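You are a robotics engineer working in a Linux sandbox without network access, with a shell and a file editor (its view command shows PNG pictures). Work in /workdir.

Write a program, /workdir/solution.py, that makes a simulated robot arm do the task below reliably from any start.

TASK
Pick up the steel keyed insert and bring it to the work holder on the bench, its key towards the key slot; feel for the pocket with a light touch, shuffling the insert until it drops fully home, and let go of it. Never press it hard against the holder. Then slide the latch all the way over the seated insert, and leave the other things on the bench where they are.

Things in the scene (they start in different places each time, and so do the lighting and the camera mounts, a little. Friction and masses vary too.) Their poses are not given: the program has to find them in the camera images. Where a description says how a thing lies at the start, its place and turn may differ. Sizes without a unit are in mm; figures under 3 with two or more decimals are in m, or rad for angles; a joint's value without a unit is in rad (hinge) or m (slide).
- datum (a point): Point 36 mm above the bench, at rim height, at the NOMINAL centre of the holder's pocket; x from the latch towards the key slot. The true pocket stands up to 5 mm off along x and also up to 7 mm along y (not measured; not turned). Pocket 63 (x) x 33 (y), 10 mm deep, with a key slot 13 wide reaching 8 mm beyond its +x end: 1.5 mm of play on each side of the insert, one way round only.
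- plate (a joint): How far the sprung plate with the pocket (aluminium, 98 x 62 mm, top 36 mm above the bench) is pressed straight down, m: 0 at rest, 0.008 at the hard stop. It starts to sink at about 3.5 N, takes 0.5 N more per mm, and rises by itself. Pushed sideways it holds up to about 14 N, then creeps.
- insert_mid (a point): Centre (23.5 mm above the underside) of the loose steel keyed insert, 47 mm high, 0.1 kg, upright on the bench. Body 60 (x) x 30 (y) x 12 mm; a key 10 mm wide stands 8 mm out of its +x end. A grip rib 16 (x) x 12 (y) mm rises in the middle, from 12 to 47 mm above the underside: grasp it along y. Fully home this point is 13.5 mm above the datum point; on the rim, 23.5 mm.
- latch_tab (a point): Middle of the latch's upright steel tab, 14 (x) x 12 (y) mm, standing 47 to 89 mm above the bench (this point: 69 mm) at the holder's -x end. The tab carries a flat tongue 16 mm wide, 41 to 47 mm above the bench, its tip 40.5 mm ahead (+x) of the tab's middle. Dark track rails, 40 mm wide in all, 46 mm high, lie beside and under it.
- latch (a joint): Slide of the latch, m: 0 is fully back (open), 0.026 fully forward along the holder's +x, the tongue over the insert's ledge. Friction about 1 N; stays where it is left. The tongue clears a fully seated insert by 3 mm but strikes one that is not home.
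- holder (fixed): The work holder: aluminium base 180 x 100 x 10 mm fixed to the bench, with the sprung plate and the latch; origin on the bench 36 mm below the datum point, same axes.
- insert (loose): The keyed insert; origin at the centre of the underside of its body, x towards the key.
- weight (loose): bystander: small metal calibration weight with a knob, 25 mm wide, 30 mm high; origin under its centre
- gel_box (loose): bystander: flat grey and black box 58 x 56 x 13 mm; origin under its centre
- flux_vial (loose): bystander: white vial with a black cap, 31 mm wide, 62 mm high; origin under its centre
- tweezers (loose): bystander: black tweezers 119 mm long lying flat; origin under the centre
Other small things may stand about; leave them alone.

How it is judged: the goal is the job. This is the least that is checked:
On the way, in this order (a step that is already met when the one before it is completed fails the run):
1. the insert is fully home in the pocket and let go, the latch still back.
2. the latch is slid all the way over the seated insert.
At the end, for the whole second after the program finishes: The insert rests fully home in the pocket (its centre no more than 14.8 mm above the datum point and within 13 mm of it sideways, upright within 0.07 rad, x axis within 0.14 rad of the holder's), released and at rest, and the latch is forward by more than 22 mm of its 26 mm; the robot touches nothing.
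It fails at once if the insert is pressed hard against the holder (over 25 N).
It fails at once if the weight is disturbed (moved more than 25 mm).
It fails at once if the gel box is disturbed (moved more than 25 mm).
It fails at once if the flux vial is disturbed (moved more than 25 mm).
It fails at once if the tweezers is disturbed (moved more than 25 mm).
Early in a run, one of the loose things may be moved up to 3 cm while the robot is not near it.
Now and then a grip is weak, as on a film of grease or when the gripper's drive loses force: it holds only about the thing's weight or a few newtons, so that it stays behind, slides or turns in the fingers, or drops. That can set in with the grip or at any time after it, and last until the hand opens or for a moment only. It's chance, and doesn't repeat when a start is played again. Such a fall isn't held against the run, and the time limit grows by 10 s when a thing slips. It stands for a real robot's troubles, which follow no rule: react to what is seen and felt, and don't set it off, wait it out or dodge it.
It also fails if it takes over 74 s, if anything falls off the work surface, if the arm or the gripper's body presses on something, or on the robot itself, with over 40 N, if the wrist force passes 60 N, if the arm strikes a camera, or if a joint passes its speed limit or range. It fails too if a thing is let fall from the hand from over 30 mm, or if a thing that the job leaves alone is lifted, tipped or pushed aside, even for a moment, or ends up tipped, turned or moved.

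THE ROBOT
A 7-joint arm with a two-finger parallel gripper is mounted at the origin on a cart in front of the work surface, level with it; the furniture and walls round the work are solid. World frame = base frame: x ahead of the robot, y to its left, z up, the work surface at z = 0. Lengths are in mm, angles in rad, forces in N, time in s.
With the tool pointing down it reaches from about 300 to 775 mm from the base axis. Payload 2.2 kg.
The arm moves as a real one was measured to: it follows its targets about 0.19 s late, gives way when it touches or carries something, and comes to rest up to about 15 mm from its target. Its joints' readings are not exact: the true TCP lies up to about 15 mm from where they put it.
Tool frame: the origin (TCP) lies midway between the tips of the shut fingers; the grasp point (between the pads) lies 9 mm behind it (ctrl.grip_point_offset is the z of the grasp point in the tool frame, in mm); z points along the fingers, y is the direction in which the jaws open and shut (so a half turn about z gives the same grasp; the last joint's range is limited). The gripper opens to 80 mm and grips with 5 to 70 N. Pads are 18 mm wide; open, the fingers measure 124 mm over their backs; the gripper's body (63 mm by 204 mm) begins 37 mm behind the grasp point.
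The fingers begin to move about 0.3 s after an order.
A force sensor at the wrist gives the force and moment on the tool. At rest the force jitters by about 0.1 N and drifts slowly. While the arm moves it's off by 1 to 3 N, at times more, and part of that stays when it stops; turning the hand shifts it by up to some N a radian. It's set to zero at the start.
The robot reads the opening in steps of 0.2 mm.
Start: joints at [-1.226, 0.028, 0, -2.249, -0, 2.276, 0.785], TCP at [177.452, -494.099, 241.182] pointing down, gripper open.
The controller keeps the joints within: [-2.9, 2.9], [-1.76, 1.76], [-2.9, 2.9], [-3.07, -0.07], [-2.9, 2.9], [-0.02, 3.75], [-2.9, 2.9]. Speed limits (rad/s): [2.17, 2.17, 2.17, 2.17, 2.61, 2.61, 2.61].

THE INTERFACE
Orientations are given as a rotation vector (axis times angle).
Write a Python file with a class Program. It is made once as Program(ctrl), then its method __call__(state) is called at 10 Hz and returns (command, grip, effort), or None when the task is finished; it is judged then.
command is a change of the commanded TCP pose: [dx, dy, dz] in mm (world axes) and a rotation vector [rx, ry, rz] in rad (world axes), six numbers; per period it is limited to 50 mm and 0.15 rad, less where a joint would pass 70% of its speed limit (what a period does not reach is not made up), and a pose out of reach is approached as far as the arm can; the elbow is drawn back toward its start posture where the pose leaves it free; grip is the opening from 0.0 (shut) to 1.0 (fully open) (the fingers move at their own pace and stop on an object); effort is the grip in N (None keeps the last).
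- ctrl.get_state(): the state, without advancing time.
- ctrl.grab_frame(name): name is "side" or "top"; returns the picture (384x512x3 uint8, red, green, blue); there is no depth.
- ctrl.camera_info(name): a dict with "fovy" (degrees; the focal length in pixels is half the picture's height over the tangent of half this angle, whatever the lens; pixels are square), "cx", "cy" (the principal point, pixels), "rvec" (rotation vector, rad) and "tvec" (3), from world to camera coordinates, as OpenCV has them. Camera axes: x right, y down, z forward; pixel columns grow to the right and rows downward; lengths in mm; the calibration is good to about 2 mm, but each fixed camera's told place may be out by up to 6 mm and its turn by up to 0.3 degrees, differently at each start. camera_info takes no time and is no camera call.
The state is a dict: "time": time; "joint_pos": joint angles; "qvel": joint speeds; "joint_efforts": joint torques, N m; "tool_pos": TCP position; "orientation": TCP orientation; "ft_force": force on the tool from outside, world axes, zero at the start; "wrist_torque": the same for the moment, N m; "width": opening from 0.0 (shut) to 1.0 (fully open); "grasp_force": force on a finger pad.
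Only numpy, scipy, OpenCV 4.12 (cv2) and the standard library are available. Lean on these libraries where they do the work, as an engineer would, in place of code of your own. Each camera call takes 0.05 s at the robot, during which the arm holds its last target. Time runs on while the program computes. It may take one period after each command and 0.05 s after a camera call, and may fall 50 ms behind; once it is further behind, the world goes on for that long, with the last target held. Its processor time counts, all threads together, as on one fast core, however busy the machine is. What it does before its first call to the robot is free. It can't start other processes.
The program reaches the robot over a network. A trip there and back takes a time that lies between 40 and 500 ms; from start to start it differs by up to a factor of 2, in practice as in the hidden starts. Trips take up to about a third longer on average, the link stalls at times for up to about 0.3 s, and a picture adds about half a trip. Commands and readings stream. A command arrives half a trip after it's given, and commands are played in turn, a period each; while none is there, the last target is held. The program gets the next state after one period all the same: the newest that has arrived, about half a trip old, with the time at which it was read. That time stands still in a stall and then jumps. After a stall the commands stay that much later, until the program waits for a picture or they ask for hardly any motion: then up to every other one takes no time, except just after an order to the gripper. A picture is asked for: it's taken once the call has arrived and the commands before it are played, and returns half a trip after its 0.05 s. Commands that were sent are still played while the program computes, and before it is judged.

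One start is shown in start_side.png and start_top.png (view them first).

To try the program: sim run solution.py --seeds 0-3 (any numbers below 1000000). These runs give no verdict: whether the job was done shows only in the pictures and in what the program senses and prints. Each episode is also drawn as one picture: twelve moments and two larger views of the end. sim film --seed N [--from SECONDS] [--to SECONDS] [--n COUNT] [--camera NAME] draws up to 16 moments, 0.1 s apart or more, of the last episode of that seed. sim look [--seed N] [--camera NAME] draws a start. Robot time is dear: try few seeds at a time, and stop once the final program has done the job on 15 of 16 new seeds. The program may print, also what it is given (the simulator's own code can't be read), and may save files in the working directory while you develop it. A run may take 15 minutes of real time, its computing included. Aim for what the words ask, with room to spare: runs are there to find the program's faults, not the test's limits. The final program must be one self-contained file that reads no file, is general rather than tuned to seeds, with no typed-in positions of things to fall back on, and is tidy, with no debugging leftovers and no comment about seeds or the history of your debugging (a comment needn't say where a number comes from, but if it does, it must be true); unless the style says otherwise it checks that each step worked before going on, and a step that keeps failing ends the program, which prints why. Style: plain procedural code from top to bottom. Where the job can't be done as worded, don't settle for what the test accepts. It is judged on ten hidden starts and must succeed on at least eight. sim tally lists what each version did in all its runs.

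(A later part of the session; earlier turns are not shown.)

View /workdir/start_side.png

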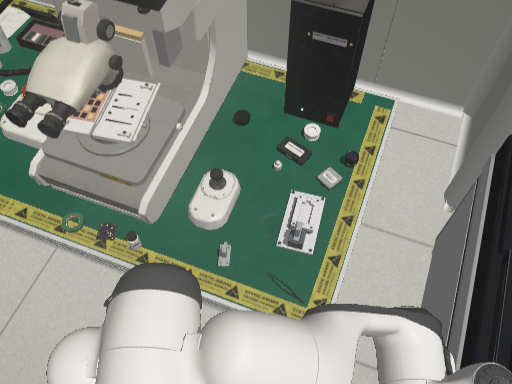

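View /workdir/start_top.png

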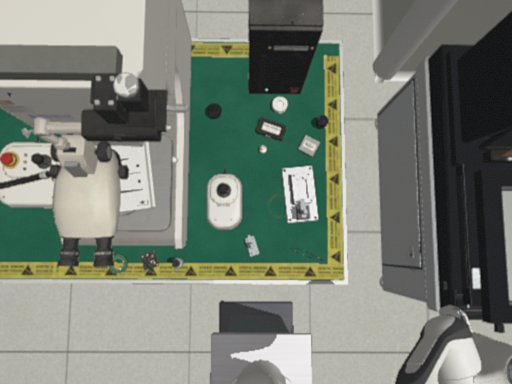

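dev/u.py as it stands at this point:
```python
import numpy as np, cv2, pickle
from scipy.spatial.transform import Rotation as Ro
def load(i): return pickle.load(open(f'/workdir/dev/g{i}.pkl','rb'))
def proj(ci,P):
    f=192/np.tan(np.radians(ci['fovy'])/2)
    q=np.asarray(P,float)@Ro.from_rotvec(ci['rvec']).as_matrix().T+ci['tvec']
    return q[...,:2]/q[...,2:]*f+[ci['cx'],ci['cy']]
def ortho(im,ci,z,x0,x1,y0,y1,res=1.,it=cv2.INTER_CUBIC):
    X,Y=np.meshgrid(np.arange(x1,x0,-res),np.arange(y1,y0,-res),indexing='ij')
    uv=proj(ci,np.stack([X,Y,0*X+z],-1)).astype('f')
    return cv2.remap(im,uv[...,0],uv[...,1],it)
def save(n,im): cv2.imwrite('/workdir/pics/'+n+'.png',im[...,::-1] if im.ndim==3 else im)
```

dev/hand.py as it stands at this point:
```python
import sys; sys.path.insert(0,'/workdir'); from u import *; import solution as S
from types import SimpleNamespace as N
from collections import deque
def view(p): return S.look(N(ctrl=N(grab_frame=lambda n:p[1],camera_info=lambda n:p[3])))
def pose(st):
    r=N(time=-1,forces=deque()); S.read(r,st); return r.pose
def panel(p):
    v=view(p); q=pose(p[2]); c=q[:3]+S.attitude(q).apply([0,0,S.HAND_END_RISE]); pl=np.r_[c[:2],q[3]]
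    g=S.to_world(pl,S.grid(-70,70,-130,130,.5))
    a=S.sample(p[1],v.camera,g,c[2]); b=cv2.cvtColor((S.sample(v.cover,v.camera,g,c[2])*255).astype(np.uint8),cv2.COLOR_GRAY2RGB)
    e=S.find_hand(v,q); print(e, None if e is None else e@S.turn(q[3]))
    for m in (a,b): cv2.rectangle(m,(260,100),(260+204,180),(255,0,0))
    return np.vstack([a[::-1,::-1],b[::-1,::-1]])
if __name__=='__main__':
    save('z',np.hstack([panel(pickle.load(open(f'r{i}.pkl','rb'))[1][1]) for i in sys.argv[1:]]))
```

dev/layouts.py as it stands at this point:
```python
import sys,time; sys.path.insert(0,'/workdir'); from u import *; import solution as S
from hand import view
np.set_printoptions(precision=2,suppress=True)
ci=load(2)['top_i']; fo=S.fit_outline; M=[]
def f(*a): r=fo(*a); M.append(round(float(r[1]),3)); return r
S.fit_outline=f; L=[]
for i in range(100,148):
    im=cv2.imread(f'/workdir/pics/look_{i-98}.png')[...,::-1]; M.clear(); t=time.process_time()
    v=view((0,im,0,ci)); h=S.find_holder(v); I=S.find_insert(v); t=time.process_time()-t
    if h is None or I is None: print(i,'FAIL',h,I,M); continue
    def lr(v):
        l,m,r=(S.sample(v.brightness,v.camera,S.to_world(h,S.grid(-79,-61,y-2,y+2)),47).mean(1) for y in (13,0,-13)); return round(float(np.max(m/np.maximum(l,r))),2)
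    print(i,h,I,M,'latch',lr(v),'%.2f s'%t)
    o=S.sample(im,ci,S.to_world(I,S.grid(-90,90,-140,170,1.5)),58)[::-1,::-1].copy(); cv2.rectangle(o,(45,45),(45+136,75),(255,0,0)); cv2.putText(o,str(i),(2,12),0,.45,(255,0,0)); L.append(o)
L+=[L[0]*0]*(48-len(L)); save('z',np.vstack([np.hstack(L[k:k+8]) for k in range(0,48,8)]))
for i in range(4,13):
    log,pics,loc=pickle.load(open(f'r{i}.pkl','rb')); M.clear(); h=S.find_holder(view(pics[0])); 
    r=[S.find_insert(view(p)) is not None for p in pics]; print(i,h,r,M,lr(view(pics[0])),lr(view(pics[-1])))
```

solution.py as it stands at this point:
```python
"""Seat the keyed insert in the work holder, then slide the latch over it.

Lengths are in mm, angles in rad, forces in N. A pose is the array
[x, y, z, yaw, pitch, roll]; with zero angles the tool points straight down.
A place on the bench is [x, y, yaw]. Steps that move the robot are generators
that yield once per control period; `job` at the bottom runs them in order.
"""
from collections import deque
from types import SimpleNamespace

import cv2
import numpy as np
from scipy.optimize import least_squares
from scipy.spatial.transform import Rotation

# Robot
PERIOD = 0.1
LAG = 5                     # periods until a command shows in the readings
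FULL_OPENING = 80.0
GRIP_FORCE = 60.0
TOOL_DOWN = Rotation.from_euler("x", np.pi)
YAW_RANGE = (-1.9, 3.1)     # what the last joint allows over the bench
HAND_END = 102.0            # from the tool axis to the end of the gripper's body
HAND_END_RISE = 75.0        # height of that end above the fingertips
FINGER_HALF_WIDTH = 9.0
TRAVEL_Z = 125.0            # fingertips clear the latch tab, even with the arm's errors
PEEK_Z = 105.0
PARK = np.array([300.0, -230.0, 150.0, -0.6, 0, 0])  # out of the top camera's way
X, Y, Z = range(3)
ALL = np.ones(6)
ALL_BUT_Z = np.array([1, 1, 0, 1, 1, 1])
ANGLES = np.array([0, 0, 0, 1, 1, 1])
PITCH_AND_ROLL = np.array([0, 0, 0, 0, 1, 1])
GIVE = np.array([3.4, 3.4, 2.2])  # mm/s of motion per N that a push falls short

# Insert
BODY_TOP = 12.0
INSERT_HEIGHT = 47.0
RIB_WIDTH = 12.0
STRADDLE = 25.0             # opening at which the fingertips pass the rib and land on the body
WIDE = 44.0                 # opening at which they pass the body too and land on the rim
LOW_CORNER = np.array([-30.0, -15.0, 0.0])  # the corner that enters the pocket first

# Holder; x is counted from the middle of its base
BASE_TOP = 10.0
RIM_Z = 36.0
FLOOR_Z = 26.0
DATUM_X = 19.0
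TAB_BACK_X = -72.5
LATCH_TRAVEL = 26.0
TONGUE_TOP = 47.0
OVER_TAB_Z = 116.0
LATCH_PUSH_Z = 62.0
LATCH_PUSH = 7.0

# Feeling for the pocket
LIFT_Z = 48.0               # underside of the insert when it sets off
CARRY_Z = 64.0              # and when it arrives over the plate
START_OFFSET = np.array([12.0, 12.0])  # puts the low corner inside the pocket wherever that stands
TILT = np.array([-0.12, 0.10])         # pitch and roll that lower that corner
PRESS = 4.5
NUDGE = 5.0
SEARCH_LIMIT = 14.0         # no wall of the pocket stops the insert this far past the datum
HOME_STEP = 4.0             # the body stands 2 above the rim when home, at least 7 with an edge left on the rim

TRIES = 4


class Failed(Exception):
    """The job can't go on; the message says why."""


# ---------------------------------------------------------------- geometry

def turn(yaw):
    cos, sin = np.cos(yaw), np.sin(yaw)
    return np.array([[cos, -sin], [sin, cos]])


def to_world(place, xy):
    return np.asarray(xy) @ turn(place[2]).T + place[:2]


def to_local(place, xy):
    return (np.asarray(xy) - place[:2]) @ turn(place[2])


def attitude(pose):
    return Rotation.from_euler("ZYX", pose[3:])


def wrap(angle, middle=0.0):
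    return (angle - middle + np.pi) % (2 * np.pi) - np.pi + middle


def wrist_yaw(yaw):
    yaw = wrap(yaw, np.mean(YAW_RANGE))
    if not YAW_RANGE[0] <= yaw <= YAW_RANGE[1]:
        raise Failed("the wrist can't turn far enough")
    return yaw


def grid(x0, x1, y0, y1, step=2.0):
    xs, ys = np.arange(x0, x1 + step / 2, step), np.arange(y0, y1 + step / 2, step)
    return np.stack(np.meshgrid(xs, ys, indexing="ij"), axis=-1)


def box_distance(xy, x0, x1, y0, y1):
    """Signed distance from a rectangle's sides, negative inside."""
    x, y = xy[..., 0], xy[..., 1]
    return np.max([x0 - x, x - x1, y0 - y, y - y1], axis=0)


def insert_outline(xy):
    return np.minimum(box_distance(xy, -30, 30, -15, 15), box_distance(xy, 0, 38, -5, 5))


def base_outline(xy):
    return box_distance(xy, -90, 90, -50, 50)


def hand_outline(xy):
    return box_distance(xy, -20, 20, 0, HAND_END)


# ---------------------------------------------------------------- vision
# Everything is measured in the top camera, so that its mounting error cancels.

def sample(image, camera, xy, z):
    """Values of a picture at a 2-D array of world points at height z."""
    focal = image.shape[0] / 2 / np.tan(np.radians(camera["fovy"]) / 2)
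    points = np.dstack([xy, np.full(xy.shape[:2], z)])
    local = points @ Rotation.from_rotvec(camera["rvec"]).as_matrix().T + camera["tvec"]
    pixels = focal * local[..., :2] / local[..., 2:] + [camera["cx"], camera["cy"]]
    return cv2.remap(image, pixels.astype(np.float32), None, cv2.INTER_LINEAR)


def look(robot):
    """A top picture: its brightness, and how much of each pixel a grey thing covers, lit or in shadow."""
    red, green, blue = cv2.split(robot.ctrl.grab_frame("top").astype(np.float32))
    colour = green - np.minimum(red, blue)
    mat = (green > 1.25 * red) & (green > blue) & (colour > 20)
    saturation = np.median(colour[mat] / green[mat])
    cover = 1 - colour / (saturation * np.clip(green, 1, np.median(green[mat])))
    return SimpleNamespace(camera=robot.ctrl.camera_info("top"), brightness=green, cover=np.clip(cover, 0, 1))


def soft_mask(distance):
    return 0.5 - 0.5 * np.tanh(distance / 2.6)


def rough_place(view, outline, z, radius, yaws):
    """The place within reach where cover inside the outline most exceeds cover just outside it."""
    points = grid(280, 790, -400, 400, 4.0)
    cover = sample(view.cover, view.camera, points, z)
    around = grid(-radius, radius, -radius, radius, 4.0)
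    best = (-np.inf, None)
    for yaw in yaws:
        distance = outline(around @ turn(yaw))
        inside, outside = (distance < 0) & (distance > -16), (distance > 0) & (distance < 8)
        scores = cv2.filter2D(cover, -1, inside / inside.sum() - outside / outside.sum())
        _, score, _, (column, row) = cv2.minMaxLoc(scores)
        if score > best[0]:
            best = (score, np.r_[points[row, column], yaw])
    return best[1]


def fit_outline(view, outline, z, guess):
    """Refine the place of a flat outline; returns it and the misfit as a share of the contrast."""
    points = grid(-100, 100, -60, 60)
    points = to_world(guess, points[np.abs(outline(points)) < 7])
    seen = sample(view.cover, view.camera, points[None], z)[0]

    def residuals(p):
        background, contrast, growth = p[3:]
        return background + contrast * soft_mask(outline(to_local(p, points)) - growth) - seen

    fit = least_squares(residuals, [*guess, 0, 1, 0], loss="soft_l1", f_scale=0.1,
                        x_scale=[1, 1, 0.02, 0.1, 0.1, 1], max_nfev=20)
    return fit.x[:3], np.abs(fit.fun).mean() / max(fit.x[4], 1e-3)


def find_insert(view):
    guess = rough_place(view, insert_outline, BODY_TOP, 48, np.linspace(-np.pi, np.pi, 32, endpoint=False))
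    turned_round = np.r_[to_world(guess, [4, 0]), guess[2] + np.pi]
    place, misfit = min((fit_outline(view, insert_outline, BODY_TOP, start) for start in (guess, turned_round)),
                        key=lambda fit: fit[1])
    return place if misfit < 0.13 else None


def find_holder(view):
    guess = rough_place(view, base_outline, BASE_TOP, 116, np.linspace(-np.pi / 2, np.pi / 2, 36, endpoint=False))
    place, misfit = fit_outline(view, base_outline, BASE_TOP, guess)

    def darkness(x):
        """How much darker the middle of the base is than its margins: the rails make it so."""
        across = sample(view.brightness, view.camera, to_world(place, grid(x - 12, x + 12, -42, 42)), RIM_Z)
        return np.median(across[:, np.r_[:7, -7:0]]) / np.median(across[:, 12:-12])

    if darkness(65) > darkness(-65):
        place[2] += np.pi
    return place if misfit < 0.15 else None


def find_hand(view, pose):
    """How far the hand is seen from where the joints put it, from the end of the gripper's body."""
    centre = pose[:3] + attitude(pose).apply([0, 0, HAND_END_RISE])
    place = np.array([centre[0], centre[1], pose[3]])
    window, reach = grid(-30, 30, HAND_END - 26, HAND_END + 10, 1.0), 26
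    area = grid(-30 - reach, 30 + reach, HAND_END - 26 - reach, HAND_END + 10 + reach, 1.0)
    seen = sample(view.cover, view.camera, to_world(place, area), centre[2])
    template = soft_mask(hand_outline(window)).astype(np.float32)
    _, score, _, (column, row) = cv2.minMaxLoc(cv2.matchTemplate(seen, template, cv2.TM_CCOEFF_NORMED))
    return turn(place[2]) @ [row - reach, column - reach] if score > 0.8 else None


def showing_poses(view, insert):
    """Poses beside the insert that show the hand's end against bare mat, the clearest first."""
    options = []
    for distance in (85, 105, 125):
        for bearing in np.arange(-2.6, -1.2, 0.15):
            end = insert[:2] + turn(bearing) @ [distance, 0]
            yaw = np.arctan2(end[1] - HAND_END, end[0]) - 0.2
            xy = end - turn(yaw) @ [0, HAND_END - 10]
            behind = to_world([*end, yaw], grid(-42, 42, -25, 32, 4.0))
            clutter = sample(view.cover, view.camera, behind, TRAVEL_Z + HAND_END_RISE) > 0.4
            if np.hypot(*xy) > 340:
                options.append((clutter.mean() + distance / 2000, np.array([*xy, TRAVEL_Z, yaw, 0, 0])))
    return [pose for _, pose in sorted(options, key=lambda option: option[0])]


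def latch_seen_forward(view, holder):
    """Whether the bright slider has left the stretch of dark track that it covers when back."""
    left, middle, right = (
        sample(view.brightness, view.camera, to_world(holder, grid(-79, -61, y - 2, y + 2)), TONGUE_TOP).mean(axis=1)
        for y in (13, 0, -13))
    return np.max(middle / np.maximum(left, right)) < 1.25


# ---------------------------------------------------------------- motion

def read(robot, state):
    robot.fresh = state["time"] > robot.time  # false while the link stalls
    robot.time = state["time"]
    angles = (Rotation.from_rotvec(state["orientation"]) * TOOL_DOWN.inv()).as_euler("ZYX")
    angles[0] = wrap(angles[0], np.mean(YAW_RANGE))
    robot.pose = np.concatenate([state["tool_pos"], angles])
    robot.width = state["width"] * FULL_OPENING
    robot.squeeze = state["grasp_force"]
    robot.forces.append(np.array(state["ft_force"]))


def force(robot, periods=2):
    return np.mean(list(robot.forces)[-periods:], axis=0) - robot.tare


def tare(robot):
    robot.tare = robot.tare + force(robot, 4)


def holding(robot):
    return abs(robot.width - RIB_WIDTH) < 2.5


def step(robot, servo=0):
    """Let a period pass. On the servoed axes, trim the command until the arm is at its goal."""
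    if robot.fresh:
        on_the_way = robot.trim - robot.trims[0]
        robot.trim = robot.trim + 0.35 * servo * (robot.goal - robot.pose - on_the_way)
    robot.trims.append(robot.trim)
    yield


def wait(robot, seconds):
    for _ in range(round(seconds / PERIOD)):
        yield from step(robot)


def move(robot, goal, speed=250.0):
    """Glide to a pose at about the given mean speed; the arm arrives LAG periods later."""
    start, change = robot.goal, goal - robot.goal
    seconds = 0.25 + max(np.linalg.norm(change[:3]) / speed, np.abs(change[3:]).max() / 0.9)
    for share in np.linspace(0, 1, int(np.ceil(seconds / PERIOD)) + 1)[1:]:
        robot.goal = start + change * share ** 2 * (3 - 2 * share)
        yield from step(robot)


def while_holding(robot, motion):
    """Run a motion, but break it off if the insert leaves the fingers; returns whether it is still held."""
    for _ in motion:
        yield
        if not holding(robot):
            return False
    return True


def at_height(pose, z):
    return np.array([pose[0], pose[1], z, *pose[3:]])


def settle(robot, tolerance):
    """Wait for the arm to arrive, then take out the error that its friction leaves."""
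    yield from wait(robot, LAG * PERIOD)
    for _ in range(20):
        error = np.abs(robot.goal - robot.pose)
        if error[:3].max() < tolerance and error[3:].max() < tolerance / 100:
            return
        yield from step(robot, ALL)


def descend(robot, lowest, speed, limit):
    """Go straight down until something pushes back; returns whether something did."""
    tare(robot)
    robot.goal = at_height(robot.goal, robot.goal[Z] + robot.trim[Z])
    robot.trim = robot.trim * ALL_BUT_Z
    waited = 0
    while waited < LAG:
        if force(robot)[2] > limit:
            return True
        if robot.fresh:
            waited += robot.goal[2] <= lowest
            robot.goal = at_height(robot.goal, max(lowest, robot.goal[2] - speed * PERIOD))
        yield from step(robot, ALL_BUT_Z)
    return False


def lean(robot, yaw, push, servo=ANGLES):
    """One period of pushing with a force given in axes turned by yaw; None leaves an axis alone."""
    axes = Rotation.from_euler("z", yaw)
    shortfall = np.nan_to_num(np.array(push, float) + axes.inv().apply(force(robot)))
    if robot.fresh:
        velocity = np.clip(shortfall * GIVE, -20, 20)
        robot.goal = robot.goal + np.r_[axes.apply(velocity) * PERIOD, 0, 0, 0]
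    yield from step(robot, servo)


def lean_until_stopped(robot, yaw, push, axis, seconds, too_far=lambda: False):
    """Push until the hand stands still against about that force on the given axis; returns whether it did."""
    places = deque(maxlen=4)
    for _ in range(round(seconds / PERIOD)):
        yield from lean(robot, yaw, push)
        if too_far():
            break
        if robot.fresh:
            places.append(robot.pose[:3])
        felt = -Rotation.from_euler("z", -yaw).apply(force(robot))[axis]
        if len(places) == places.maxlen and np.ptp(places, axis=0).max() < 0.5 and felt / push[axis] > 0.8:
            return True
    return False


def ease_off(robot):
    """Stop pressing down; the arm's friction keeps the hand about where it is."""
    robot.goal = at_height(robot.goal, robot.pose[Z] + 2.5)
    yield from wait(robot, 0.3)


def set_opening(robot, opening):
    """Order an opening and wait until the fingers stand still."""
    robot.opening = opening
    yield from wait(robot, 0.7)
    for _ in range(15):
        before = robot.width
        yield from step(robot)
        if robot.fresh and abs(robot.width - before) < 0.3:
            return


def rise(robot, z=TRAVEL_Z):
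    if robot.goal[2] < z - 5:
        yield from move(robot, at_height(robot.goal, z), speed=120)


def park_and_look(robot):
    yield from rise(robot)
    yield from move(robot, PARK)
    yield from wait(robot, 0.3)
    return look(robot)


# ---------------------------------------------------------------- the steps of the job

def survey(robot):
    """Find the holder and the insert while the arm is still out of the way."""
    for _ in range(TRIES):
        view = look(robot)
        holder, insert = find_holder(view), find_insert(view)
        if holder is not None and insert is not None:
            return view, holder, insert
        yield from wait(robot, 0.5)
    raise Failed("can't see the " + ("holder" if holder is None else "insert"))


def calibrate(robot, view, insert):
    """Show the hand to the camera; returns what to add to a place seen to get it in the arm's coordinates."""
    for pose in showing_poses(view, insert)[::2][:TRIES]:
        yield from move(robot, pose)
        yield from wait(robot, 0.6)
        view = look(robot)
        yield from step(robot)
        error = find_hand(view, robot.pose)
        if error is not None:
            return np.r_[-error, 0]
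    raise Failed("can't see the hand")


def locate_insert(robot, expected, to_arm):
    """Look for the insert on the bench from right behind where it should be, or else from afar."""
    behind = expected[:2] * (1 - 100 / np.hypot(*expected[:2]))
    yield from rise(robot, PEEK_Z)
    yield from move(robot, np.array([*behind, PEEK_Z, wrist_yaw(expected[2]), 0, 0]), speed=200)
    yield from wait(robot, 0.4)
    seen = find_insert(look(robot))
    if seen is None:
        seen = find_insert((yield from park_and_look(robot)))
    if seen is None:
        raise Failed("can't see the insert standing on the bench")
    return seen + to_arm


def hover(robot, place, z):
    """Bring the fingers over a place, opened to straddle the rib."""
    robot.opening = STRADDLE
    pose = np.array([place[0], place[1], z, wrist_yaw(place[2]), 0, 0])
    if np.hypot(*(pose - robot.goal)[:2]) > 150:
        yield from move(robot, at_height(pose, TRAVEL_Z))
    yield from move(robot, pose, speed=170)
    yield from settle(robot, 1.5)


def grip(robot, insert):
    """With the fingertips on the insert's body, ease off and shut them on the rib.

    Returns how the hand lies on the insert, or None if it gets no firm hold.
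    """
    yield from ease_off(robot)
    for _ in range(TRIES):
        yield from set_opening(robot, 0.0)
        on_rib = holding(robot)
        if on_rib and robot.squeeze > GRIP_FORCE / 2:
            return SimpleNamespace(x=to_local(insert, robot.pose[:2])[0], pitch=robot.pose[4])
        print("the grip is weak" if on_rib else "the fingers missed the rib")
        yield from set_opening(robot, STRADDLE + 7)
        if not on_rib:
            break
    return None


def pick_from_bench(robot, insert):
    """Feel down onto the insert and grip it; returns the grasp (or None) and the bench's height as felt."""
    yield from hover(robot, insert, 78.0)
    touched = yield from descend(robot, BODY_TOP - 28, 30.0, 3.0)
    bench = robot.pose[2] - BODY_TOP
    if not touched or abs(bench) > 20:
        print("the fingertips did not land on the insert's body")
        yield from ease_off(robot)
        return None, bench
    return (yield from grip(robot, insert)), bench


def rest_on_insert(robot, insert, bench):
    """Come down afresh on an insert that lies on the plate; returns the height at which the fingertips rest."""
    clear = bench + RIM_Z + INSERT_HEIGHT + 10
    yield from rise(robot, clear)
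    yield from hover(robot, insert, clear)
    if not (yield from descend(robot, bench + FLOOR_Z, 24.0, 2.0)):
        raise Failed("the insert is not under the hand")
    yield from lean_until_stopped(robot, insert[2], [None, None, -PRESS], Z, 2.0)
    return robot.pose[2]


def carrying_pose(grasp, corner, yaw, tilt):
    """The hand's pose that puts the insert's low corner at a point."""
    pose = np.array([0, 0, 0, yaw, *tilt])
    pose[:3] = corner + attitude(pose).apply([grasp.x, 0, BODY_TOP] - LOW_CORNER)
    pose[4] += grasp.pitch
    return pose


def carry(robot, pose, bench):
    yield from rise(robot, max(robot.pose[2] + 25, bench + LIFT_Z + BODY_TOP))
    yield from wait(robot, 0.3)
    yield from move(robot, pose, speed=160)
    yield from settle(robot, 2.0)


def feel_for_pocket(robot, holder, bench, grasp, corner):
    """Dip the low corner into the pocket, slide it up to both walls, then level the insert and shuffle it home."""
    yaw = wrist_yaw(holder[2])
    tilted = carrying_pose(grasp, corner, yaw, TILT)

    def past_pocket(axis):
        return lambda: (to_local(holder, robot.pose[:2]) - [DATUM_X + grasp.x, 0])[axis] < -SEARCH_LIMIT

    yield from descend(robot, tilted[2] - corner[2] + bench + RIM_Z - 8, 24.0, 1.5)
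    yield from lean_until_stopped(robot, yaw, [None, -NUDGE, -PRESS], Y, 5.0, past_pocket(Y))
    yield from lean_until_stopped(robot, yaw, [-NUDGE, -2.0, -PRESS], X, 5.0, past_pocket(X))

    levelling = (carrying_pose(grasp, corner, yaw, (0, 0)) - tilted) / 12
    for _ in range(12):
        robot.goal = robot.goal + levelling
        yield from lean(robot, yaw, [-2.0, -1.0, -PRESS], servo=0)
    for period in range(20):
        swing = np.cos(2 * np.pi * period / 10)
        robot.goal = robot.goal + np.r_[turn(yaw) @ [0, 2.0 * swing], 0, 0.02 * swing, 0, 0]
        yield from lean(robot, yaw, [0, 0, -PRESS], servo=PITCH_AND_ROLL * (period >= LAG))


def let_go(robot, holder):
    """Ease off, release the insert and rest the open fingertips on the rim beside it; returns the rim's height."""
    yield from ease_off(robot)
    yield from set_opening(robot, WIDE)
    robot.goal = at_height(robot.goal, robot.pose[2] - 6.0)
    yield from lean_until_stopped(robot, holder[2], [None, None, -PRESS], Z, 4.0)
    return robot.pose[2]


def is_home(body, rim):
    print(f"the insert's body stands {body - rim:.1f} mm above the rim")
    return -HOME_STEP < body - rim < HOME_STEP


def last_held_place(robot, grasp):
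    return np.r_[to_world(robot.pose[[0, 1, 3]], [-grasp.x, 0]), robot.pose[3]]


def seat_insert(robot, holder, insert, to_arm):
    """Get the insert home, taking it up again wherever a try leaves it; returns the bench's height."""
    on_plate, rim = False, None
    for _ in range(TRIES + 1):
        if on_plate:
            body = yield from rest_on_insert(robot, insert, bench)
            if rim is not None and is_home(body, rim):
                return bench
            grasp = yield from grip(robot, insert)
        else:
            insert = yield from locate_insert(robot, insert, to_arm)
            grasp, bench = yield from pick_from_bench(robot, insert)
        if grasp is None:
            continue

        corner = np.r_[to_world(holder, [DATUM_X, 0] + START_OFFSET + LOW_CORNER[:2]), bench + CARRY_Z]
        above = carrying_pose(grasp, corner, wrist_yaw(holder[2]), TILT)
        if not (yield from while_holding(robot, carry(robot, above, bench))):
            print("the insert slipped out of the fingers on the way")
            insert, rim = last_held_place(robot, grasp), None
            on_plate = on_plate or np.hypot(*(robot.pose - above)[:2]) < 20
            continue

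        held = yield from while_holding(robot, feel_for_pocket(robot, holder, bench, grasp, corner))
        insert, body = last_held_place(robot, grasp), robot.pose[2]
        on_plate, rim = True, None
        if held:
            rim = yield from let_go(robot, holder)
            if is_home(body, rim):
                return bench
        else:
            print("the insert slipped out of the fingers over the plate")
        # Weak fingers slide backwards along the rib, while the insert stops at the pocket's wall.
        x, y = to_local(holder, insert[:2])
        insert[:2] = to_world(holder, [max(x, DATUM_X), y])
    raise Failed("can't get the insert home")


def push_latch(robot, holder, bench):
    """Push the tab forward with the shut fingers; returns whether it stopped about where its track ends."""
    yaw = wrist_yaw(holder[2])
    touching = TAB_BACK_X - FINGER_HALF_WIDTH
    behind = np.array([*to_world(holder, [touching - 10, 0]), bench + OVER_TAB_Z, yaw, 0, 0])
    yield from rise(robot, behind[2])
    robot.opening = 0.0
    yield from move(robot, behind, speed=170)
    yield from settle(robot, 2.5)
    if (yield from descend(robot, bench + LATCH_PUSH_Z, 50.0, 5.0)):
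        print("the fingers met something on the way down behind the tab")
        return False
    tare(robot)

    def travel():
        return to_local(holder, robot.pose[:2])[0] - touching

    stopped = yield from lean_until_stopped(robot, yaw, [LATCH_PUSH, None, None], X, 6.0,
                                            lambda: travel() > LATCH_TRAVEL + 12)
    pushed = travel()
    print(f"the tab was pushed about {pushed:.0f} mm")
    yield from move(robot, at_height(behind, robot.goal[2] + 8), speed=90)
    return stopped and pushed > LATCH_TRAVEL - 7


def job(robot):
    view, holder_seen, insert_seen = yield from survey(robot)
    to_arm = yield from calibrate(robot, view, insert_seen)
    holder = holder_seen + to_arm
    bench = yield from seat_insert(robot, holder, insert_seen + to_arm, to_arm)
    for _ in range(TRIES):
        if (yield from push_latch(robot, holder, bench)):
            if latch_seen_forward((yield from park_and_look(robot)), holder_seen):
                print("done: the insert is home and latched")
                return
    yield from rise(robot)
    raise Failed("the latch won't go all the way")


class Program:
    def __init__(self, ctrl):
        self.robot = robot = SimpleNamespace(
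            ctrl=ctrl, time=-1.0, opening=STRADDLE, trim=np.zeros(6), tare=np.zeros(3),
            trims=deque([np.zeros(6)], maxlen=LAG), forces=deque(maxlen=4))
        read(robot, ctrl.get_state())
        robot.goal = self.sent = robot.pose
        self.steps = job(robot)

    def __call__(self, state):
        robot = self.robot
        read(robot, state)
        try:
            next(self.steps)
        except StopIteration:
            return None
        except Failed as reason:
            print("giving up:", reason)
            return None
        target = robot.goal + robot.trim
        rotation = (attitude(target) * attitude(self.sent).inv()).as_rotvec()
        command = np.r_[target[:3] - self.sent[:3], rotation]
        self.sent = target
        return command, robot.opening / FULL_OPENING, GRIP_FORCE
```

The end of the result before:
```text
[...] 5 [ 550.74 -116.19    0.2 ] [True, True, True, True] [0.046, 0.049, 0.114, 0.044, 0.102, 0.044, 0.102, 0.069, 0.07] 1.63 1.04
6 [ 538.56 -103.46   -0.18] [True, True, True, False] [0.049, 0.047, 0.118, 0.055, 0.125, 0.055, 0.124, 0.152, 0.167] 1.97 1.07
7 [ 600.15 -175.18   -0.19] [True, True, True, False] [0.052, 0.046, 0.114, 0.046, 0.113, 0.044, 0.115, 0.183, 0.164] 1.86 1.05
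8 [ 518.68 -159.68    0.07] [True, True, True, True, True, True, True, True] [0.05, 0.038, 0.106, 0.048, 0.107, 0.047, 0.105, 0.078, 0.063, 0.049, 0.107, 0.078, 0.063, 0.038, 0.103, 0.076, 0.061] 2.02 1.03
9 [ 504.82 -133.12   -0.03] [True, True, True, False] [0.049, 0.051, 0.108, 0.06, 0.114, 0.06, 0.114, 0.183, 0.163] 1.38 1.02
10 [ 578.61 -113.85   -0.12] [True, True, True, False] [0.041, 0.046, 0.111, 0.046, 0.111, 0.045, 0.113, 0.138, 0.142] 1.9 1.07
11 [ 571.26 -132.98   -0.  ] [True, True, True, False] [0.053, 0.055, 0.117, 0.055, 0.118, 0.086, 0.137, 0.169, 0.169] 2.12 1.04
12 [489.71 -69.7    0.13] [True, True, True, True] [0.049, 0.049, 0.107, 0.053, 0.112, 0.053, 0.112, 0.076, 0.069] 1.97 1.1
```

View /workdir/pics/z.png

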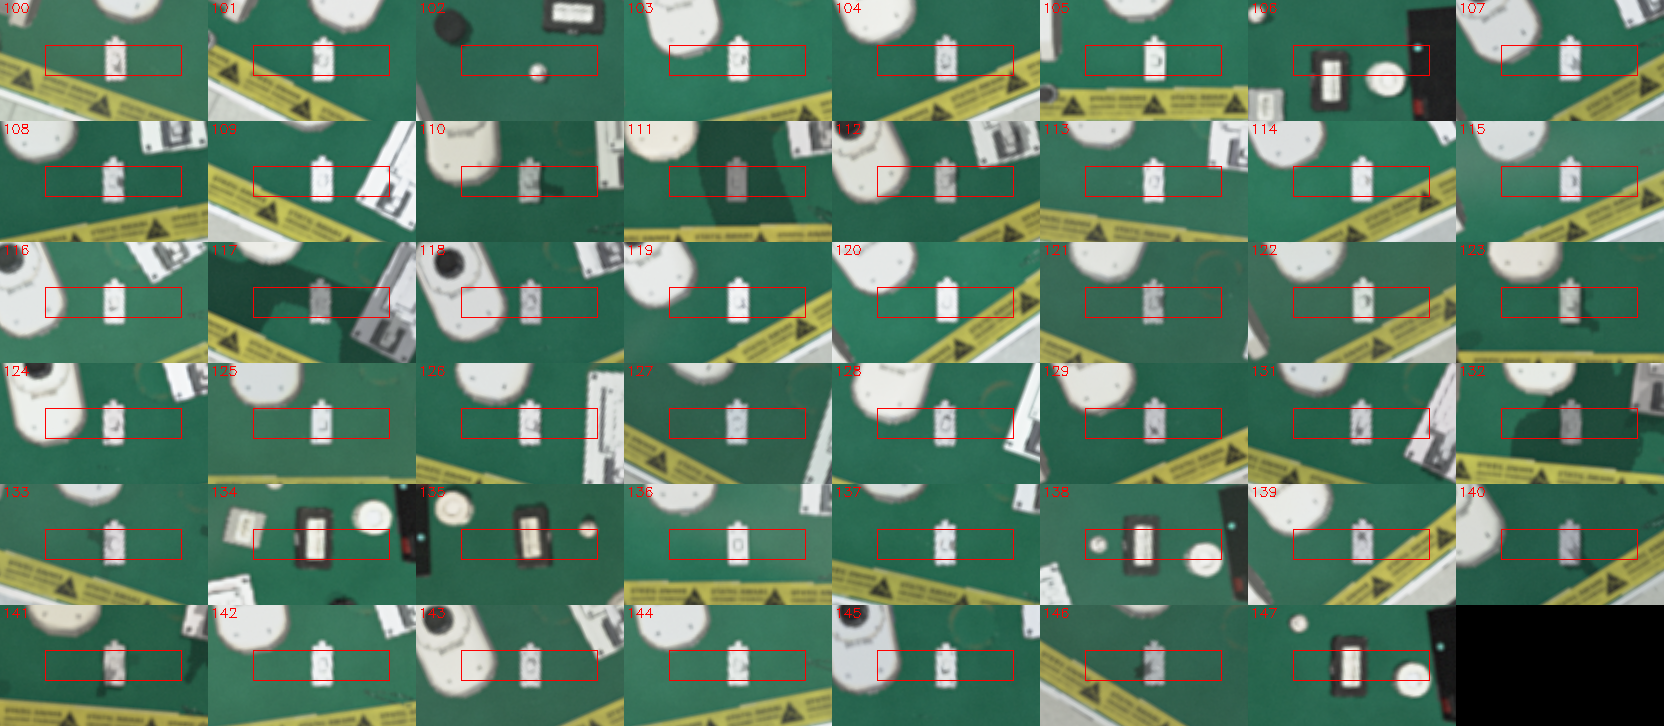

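```bash
cd /workdir; python3 - <<'E'
s=open('solution.py').read()
def rep(a,b):
    global s
    assert s.count(a)==1,a
    s=s.replace(a,b)
rep('''    points = grid(280, 790, -400, 400, 4.0)
''','''    points = grid(320 - radius, 760 + radius, -360 - radius, 360 + radius, 4.0)
''')
rep('''    best = (-np.inf, None)
''','''    middle = len(around) // 2
    best = (-np.inf, None)
''')
rep('''        scores = cv2.filter2D(cover, -1, inside / inside.sum() - outside / outside.sum())
        _, score, _, (column, row) = cv2.minMaxLoc(scores)
''','''        template = (inside / inside.sum() - outside / outside.sum()).astype(np.float32)
        _, score, _, (column, row) = cv2.minMaxLoc(cv2.matchTemplate(cover, template, cv2.TM_CCORR))
''')
rep("points[row, column], yaw","points[row + middle, column + middle], yaw")
rep('''    fit = least_squares(residuals, [*guess, 0, 1, 0], loss="soft_l1", f_scale=0.1,
                        x_scale=[1, 1, 0.02, 0.1, 0.1, 1], max_nfev=20)
    return fit.x[:3], np.abs(fit.fun).mean() / max(fit.x[4], 1e-3)''','''    start, freedom = np.r_[guess, 0, 1, 0], np.array([10, 10, 0.3, 0.5, 0.5, 2])
    fit = least_squares(residuals, start, bounds=(start - freedom, start + freedom), x_scale=freedom,
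                        loss="soft_l1", f_scale=0.1, max_nfev=20)
    return fit.x[:3], np.abs(fit.fun).mean() / fit.x[4]''')
rep('''    guess = rough_place(view, base_outline''','''    view = SimpleNamespace(**vars(view))
    view.cover = view.cover * view.pale
    guess = rough_place(view, base_outline''')
rep('''    cover = 1 - colour / (saturation * np.clip(green, 1, np.median(green[mat])))
    return SimpleNamespace(camera=robot.ctrl.camera_info("top"), brightness=green, cover=np.clip(cover, 0, 1))''','''    mat_green = np.median(green[mat])
    pale = np.clip(green, 1, mat_green) / mat_green
    cover = np.clip(1 - colour / (saturation * pale * mat_green), 0, 1)
    return SimpleNamespace(camera=robot.ctrl.camera_info("top"), brightness=green, cover=cover, pale=pale)''')
open('solution.py','w').write(s)
E
cd dev; python3 layouts.py | cut -c1-190; python3 -c "
import sys; sys.path.insert(0,'/workdir'); from u import *; import solution as S, vis
from hand import view
np.set_printoptions(precision=3,suppress=True)
D=[]
ci=load(2)['top_i']
for i in range(100,148):
    im=cv2.imread(f'/workdir/pics/look_{i-98}.png')[...,::-1]; v=view((0,im,0,ci)); h=S.find_holder(v); b,m=vis.refine(im[...,2].astype('f'),ci,vis.base_shape,10,h)
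    v.pale=1; h2=S.find_holder(v)
    if m<.16: D.append(np.r_[h-b,h2-b])
D=np.array(D); print(len(D),D.mean(0),D.std(0),abs(D).max(0))
"
```

```text
100 [ 615.22 -149.47   -0.21] [429.29 135.91   0.33] [0.065, 0.045, 0.107] latch 1.65 0.10 s
101 [ 597.26 -134.81    0.02] [433.2  130.03   0.45] [0.046, 0.051, 0.11] latch 2.14 0.12 s
102 [ 594.3  -170.31   -0.06] [461.43  42.02  -0.37] [0.071, 0.049, 0.108] latch 1.51 0.10 s
103 [ 560.67 -156.57    0.16] [453.05  80.65  -0.24] [0.066, 0.053, 0.115] latch 2.0 0.10 s
104 [ 588.39 -127.18   -0.15] [437.33  56.28  -0.39] [0.067, 0.056, 0.118] latch 1.71 0.10 s
105 [ 558.48 -111.83    0.03] [438.92  92.22   0.02] [0.052, 0.061, 0.12] latch 1.85 0.10 s
106 [ 616.51 -160.05   -0.03] [404.71 154.26   0.42] [0.08, 0.075, 0.114] latch 2.09 0.10 s
107 [ 527.15 -102.12   -0.13] [442.8   60.22  -0.5 ] [0.04, 0.05, 0.12] latch 2.02 0.12 s
108 [567.15 -84.1   -0.09] [446.65  27.65  -0.2 ] [0.07, 0.061, 0.125] latch 1.9 0.11 s
109 [494.6  -58.7   -0.09] [413.82  57.83   0.41] [0.061, 0.058, 0.111] latch 2.15 0.11 s
110 [ 547.77 -115.5    -0.02] [476.97  42.87  -0.07] [0.052, 0.061, 0.118] latch 2.12 0.12 s
111 [ 578.22 -124.6     0.14] [443.21  -0.56  -0.  ] [0.065, 0.04, 0.109] latch 1.85 0.12 s
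112 [ 537.8  -102.44   -0.2 ] [460.72  22.03  -0.43] [0.043, 0.052, 0.111] latch 2.02 0.11 s
113 [590.46 -82.74   0.02] [466.68  44.48   0.12] [0.052, 0.047, 0.111] latch 1.83 0.10 s
114 [ 520.48 -118.47    0.08] [431.5   61.9   -0.45] [0.044, 0.046, 0.113] latch 1.73 0.11 s
115 [ 573.09 -178.08    0.15] [423.84  79.11  -0.42] [0.067, 0.06, 0.131] latch 1.64 0.10 s
116 [582.58 -62.68   0.17] [480.57  38.68  -0.41] [0.05, 0.048, 0.108] latch 1.68 0.10 s
117 [ 535.23 -117.52   -0.08] [478.24   1.66   0.41] [0.047, 0.056, 0.115] latch 2.04 0.10 s
118 [586.89 -97.14  -0.14] [503.36  57.12  -0.42] [0.045, 0.045, 0.11] latch 1.93 0.10 s
119 [ 587.63 -137.99   -0.13] [439.02  66.26  -0.5 ] [0.051, 0.051, 0.116] latch 1.99 0.10 s
120 [ 612.17 -121.82    0.08] [439.15 106.89  -0.6 ] [0.054, 0.052, 0.114] latch 1.88 0.09 s
121 [ 553.57 -150.31    0.04] [487.28  53.58   0.39] [0.085, 0.047, 0.107] latch 1.65 0.09 s
122 [ 610.6  -122.27   -0.1 ] [439.27 113.04  -0.47] [0.057, 0.056, 0.121] latch 1.77 0.11 s
123 [ 559.37 -171.26   -0.15] [476.67  71.46  -0.  ] [0.07, 0.06, 0.122] latch 2.29 0.10 s
124 [ 598.72 -116.36    0.13] [484.66  23.32  -0.17] [0.054, 0.049, 0.112] latch 1.87 0.10 s
125 [ 576.87 -175.     -0.16] [483.23  35.48  -0.  ] [0.063, 0.056, 0.119] latch 1.89 0.10 s
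126 [514.89 -60.17   0.23] [486.15  74.62   0.27] [0.049, 0.055, 0.116] latch 2.01 0.10 s
127 [ 540.7  -143.58    0.18] [476.12  23.9    0.49] [0.061, 0.049, 0.112] latch 1.94 0.09 s
128 [ 618.15 -106.13   -0.02] [530.96  42.22   0.33] [0.053, 0.047, 0.115] latch 1.8 0.10 s
129 [ 569.4  -127.19    0.15] [434.68  89.83  -0.41] [0.049, 0.049, 0.107] latch 1.17 0.10 s
130 [ 623.41 -162.47   -0.01] [461.95  71.47   0.02] [0.061, 0.067, 0.129] latch 1.99 0.10 s
131 [ 539.96 -111.37   -0.17] [488.31  29.49   0.29] [0.04, 0.041, 0.106] latch 1.48 0.10 s
132 [579.07 -47.37  -0.05] [462.22  95.98   0.09] [0.045, 0.052, 0.114] latch 1.84 0.10 s
133 [ 558.09 -142.3     0.05] [436.62  59.69   0.32] [0.05, 0.052, 0.116] latch 1.86 0.11 s
134 [ 616.59 -193.08    0.13] [416.89  33.45   0.1 ] [0.069, 0.054, 0.116] latch 2.12 0.10 s
135 [ 532.47 -126.84    0.2 ] [441.54 118.36  -0.09] [0.074, 0.078, 0.116] latch 1.76 0.11 s
136 [583.   -96.75  -0.08] [451.7   56.87  -0.02] [0.079, 0.064, 0.123] latch 1.55 0.11 s
137 [ 626.99 -107.31    0.08] [454.95  25.52   0.23] [0.049, 0.054, 0.115] latch 2.09 0.10 s
138 [590.59 -73.91   0.19] [462.2   51.77  -0.23] [0.057, 0.052, 0.112] latch 1.8 0.10 s
139 [ 509.88 -151.61   -0.21] [407.79  92.93  -0.67] [0.049, 0.039, 0.104] latch 1.86 0.10 s
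140 [ 625.84 -112.15   -0.13] [445.01  35.35  -0.56] [0.073, 0.053, 0.11] latch 1.42 0.10 s
141 [572.36 -90.52  -0.14] [432.93  71.72   0.08] [0.057, 0.08, 0.13] latch 1.53 0.10 s
142 [571.71 -75.9    0.2 ] [445.73  61.15  -0.14] [0.046, 0.054, 0.109] latch 1.95 0.10 s
143 [ 564.75 -108.54    0.08] [504.25  34.85  -0.41] [0.049, 0.047, 0.11] latch 2.03 0.09 s
144 [ 627.6  -114.04   -0.16] [446.64  61.78  -0.19] [0.049, 0.052, 0.114] latch 1.68 0.09 s
145 [ 630.67 -162.07   -0.15] [528.16  28.24  -0.2 ] [0.052, 0.048, 0.12] latch 2.33 0.10 s
146 [ 558.88 -165.69   -0.05] [446.1   48.1    0.56] [0.068, 0.059, 0.122] latch 1.02 0.10 s
147 [ 515.91 -149.99   -0.08] [428.77  75.92  -0.59] [0.051, 0.048, 0.115] latch 2.36 0.09 s
4 [ 574.03 -171.1    -0.21] [True, True, True, False] [0.061, 0.061, 0.124, 0.061, 0.124, 0.059, 0.116, 0.168, 0.168] 1.99 1.04
5 [ 550.76 -116.16    0.2 ] [True, True, True, False] [0.06, 0.05, 0.114, 0.049, 0.105, 0.048, 0.105, 0.15, 0.154] 1.63 1.04
6 [ 538.53 -103.48   -0.18] [True, True, True, False] [0.061, 0.059, 0.128, 0.068, 0.136, 0.067, 0.134, 0.152, 0.167] 1.97 1.07
7 [ 600.14 -175.2    -0.19] [True, True, True, False] [0.051, 0.046, 0.114, 0.046, 0.113, 0.045, 0.113, 0.183, 0.183] 1.86 1.05
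8 [ 518.68 -159.64    0.07] [True, True, True, True, True, True, True, False] [0.056, 0.055, 0.117, 0.064, 0.119, 0.064, 0.119, 0.072, 0.109, 0.06, 0.116, 0.071, 0.12, 0.055, 0.116, 0.164, 0
9 [ 504.84 -133.11   -0.03] [True, True, True, False] [0.049, 0.051, 0.108, 0.06, 0.114, 0.06, 0.114, 0.254, 0.326] 1.38 1.02
10 [ 578.59 -113.83   -0.12] [True, True, True, False] [0.046, 0.049, 0.112, 0.048, 0.112, 0.051, 0.115, 0.242, 0.257] 1.9 1.07
11 [ 571.25 -132.98   -0.  ] [True, True, True, False] [0.054, 0.055, 0.117, 0.055, 0.118, 0.086, 0.137, 0.203, 0.176] 2.12 1.04
12 [489.71 -69.7    0.13] [True, True, True, False] [0.05, 0.05, 0.107, 0.054, 0.114, 0.053, 0.113, 0.167, 0.164] 1.97 1.1
41 [-0.422  0.477 -0.    -0.45   0.489 -0.   ] [0.508 0.522 0.002 0.562 0.557 0.002] [1.92  1.742 0.009 2.107 1.931 0.01 ]
```

```bash
cd /workdir; python3 - <<'E'
s=open('solution.py').read()
def rep(a,b):
    global s
    assert s.count(a)==1,a
    s=s.replace(a,b)
rep('''    view = SimpleNamespace(**vars(view))
    view.cover = view.cover * view.pale
''','')
rep('''    mat_green = np.median(green[mat])
    pale = np.clip(green, 1, mat_green) / mat_green
    cover = np.clip(1 - colour / (saturation * pale * mat_green), 0, 1)
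    return SimpleNamespace(camera=robot.ctrl.camera_info("top"), brightness=green, cover=cover, pale=pale)''','''    cover = 1 - colour / (saturation * np.clip(green, 1, np.median(green[mat])))
    return SimpleNamespace(camera=robot.ctrl.camera_info("top"), brightness=green, cover=np.clip(cover, 0, 1))''')
rep('misfit < 0.13','misfit < 0.12')
rep('''def hover(robot, place, z):
    """Bring the fingers over a place, opened to straddle the rib."""
    robot.opening = STRADDLE
''','''def hover(robot, place, z, opening=STRADDLE):
    """Bring the fingers over a place, opened to straddle the rib."""
    robot.opening = opening
''')
a=s.index('def pick_from_bench'); b=s.index('def rest_on_insert')
s=s[:a]+'''def land_on_body(robot, place, opening=STRADDLE):
    """Feel down onto an insert on the bench; returns the bench's height as felt, or None if they miss it."""
    yield from hover(robot, place, 78.0, opening)
    touched = yield from descend(robot, BODY_TOP - 28, 30.0, 3.0)
    bench = robot.pose[Z] - BODY_TOP
    yield from ease_off(robot)
    if touched and abs(bench) < 20:
        return bench
    print("the fingertips did not land on the insert's body")
    return None


def shift_needed(holder, insert):
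    """How far along its y the insert must go for the gripper's body to miss the latch tab while gripping."""
    x, y = to_local(insert, to_world(holder, [TAB_MIDDLE_X, 0]))
    if abs(x) > 36 or abs(y) > HAND_END + 12:
        return 0.0
    return -np.sign(y) * (HAND_END + 28 - abs(y))


def drag_aside(robot, insert, shift):
    """Take the rib crosswise and slide the insert along the bench; returns where it should now be."""
    if (yield from land_on_body(robot, insert + [0, 0, np.pi / 2], WIDE)) is None:
        return insert
    yield from set_opening(robot, 0.0)
    change = turn(insert[2]) @ [0, shift]
    yield from move(robot, robot.goal + np.r_[change, 0, 0, 0, 0], speed=40)
    yield from set_opening(robot, WIDE)
    return insert + np.r_[change, 0]


'''+s[b:]
rep('''    Returns how the hand lies on the insert, or None if it gets no firm hold.
    """
    yield from ease_off(robot)
''','''    Returns how the hand lies on the insert, or None if it gets no firm hold.
    """
''')
rep("body, ease off and shut them","body, shut them")
rep('''                return bench
            grasp = yield from grip(robot, insert)
        else:
            insert = yield from locate_insert(robot, insert, to_arm)
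            grasp, bench = yield from pick_from_bench(robot, insert)
        if grasp is None:
''','''                return bench
            yield from ease_off(robot)
        else:
            insert = yield from locate_insert(robot, insert, to_arm)
            shift = shift_needed(holder, insert)
            if shift:
                print("the insert is too near the latch tab to be gripped")
                insert = yield from drag_aside(robot, insert, shift)
                continue
            bench = yield from land_on_body(robot, insert)
            if bench is None:
                continue
        grasp = yield from grip(robot, insert)
        if grasp is None:
''')
rep("TAB_BACK_X = -72.5","TAB_MIDDLE_X = -65.0\nTAB_HALF_LENGTH = 7.0")
rep("touching = TAB_BACK_X - FINGER_HALF_WIDTH","touching = TAB_MIDDLE_X - TAB_HALF_LENGTH - FINGER_HALF_WIDTH")
rep('''    for _ in range(TRIES):
        if (yield from push_latch''','''    for _ in range(TRIES - 1):
        if (yield from push_latch''')
open('solution.py','w').write(s)
E
python3 dev/mk.py; for s in 109 118 145 117; do sim run dev/w.py --seeds $s; done
```

```text
seed 109: ran (50.67 s, 0.05 s of it while the program computed)
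  peaks (forces smoothed over 0.04 s; joint_speed as a share of its limit): {'wrist_N': 10.25, 'joint_speed': 0.45}
  printed:
    the insert is too near the latch tab to be gripped
    the insert's body stands 0.7 mm above the rim
    the tab was pushed about 29 mm
    done: the insert is home and latched
    log 13 {'holder': array([505.52, -72.59,  -0.07]), 'insert': array([518.7 , -79.11,  -0.07]), 'to_arm': array([4.01, 7.  , 0.  ]), 'bench': np.float64(4.0341132166297164), 'grasp': namespace(x=np.float64(2.6547644161226627), pitch=np.float64(-0.009231535554167891))}
seed 109 drawn, picture: /workdir/pics/film_23_109.png
1 run
seed 118: ran (38.64 s, 0.05 s of it while the program computed)
  peaks (forces smoothed over 0.04 s; joint_speed as a share of its limit): {'wrist_N': 9.32, 'joint_speed': 0.28}
  printed:
    the insert's body stands 0.4 mm above the rim
    the tab was pushed about 29 mm
    done: the insert is home and latched
    log 14 {'holder': array([ 588.11, -125.98,   -0.13]), 'insert': array([ 602.24, -135.96,   -0.12]), 'to_arm': array([ 5.34, -2.74,  0.  ]), 'bench': np.float64(4.742096907959649), 'grasp': namespace(x=np.float64(3.056934310962558), pitch=np.float64(-0.00938035215371702))}
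seed 118 drawn, picture: /workdir/pics/film_24_118.png
1 run
seed 145: ran (38.49 s)
  peaks (forces smoothed over 0.04 s; joint_speed as a share of its limit): {'wrist_N': 13.64, 'joint_speed': 0.33}
  printed:
    the insert's body stands 0.7 mm above the rim
    the tab was pushed about 29 mm
    done: the insert is home and latched
    log 15 {'holder': array([ 608.36, -194.63,   -0.13]), 'insert': array([ 623.33, -200.84,   -0.12]), 'to_arm': array([ 4.96, -5.33,  0.  ]), 'bench': np.float64(5.307321251486151), 'grasp': namespace(x=np.float64(4.007060933065272), pitch=np.float64(-0.012764054397582214))}
seed 145 drawn, picture: /workdir/pics/film_25_145.png
1 run
seed 117: ran (45.74 s, 0.05 s of it while the program computed)
  peaks (forces smoothed over 0.04 s; joint_speed as a share of its limit): {'wrist_N': 7.99, 'joint_speed': 0.28}
  printed:
    the insert's body stands 4.8 mm above the rim
    the insert's body stands -0.4 mm above the rim
    the tab was pushed about 30 mm
    done: the insert is home and latched
    log 16 {'holder': array([ 521.72, -122.78,   -0.06]), 'insert': array([ 540.17, -132.43,   -0.06]), 'to_arm': array([ 5.11, -3.15,  0.  ]), 'bench': np.float64(4.684084622461604), 'grasp': namespace(x=np.float64(3.103190063536764), pitch=np.float64(-0.006773202776905185))}
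seed 117 drawn, picture: /workdir/pics/film_26_117.png
1 run
```

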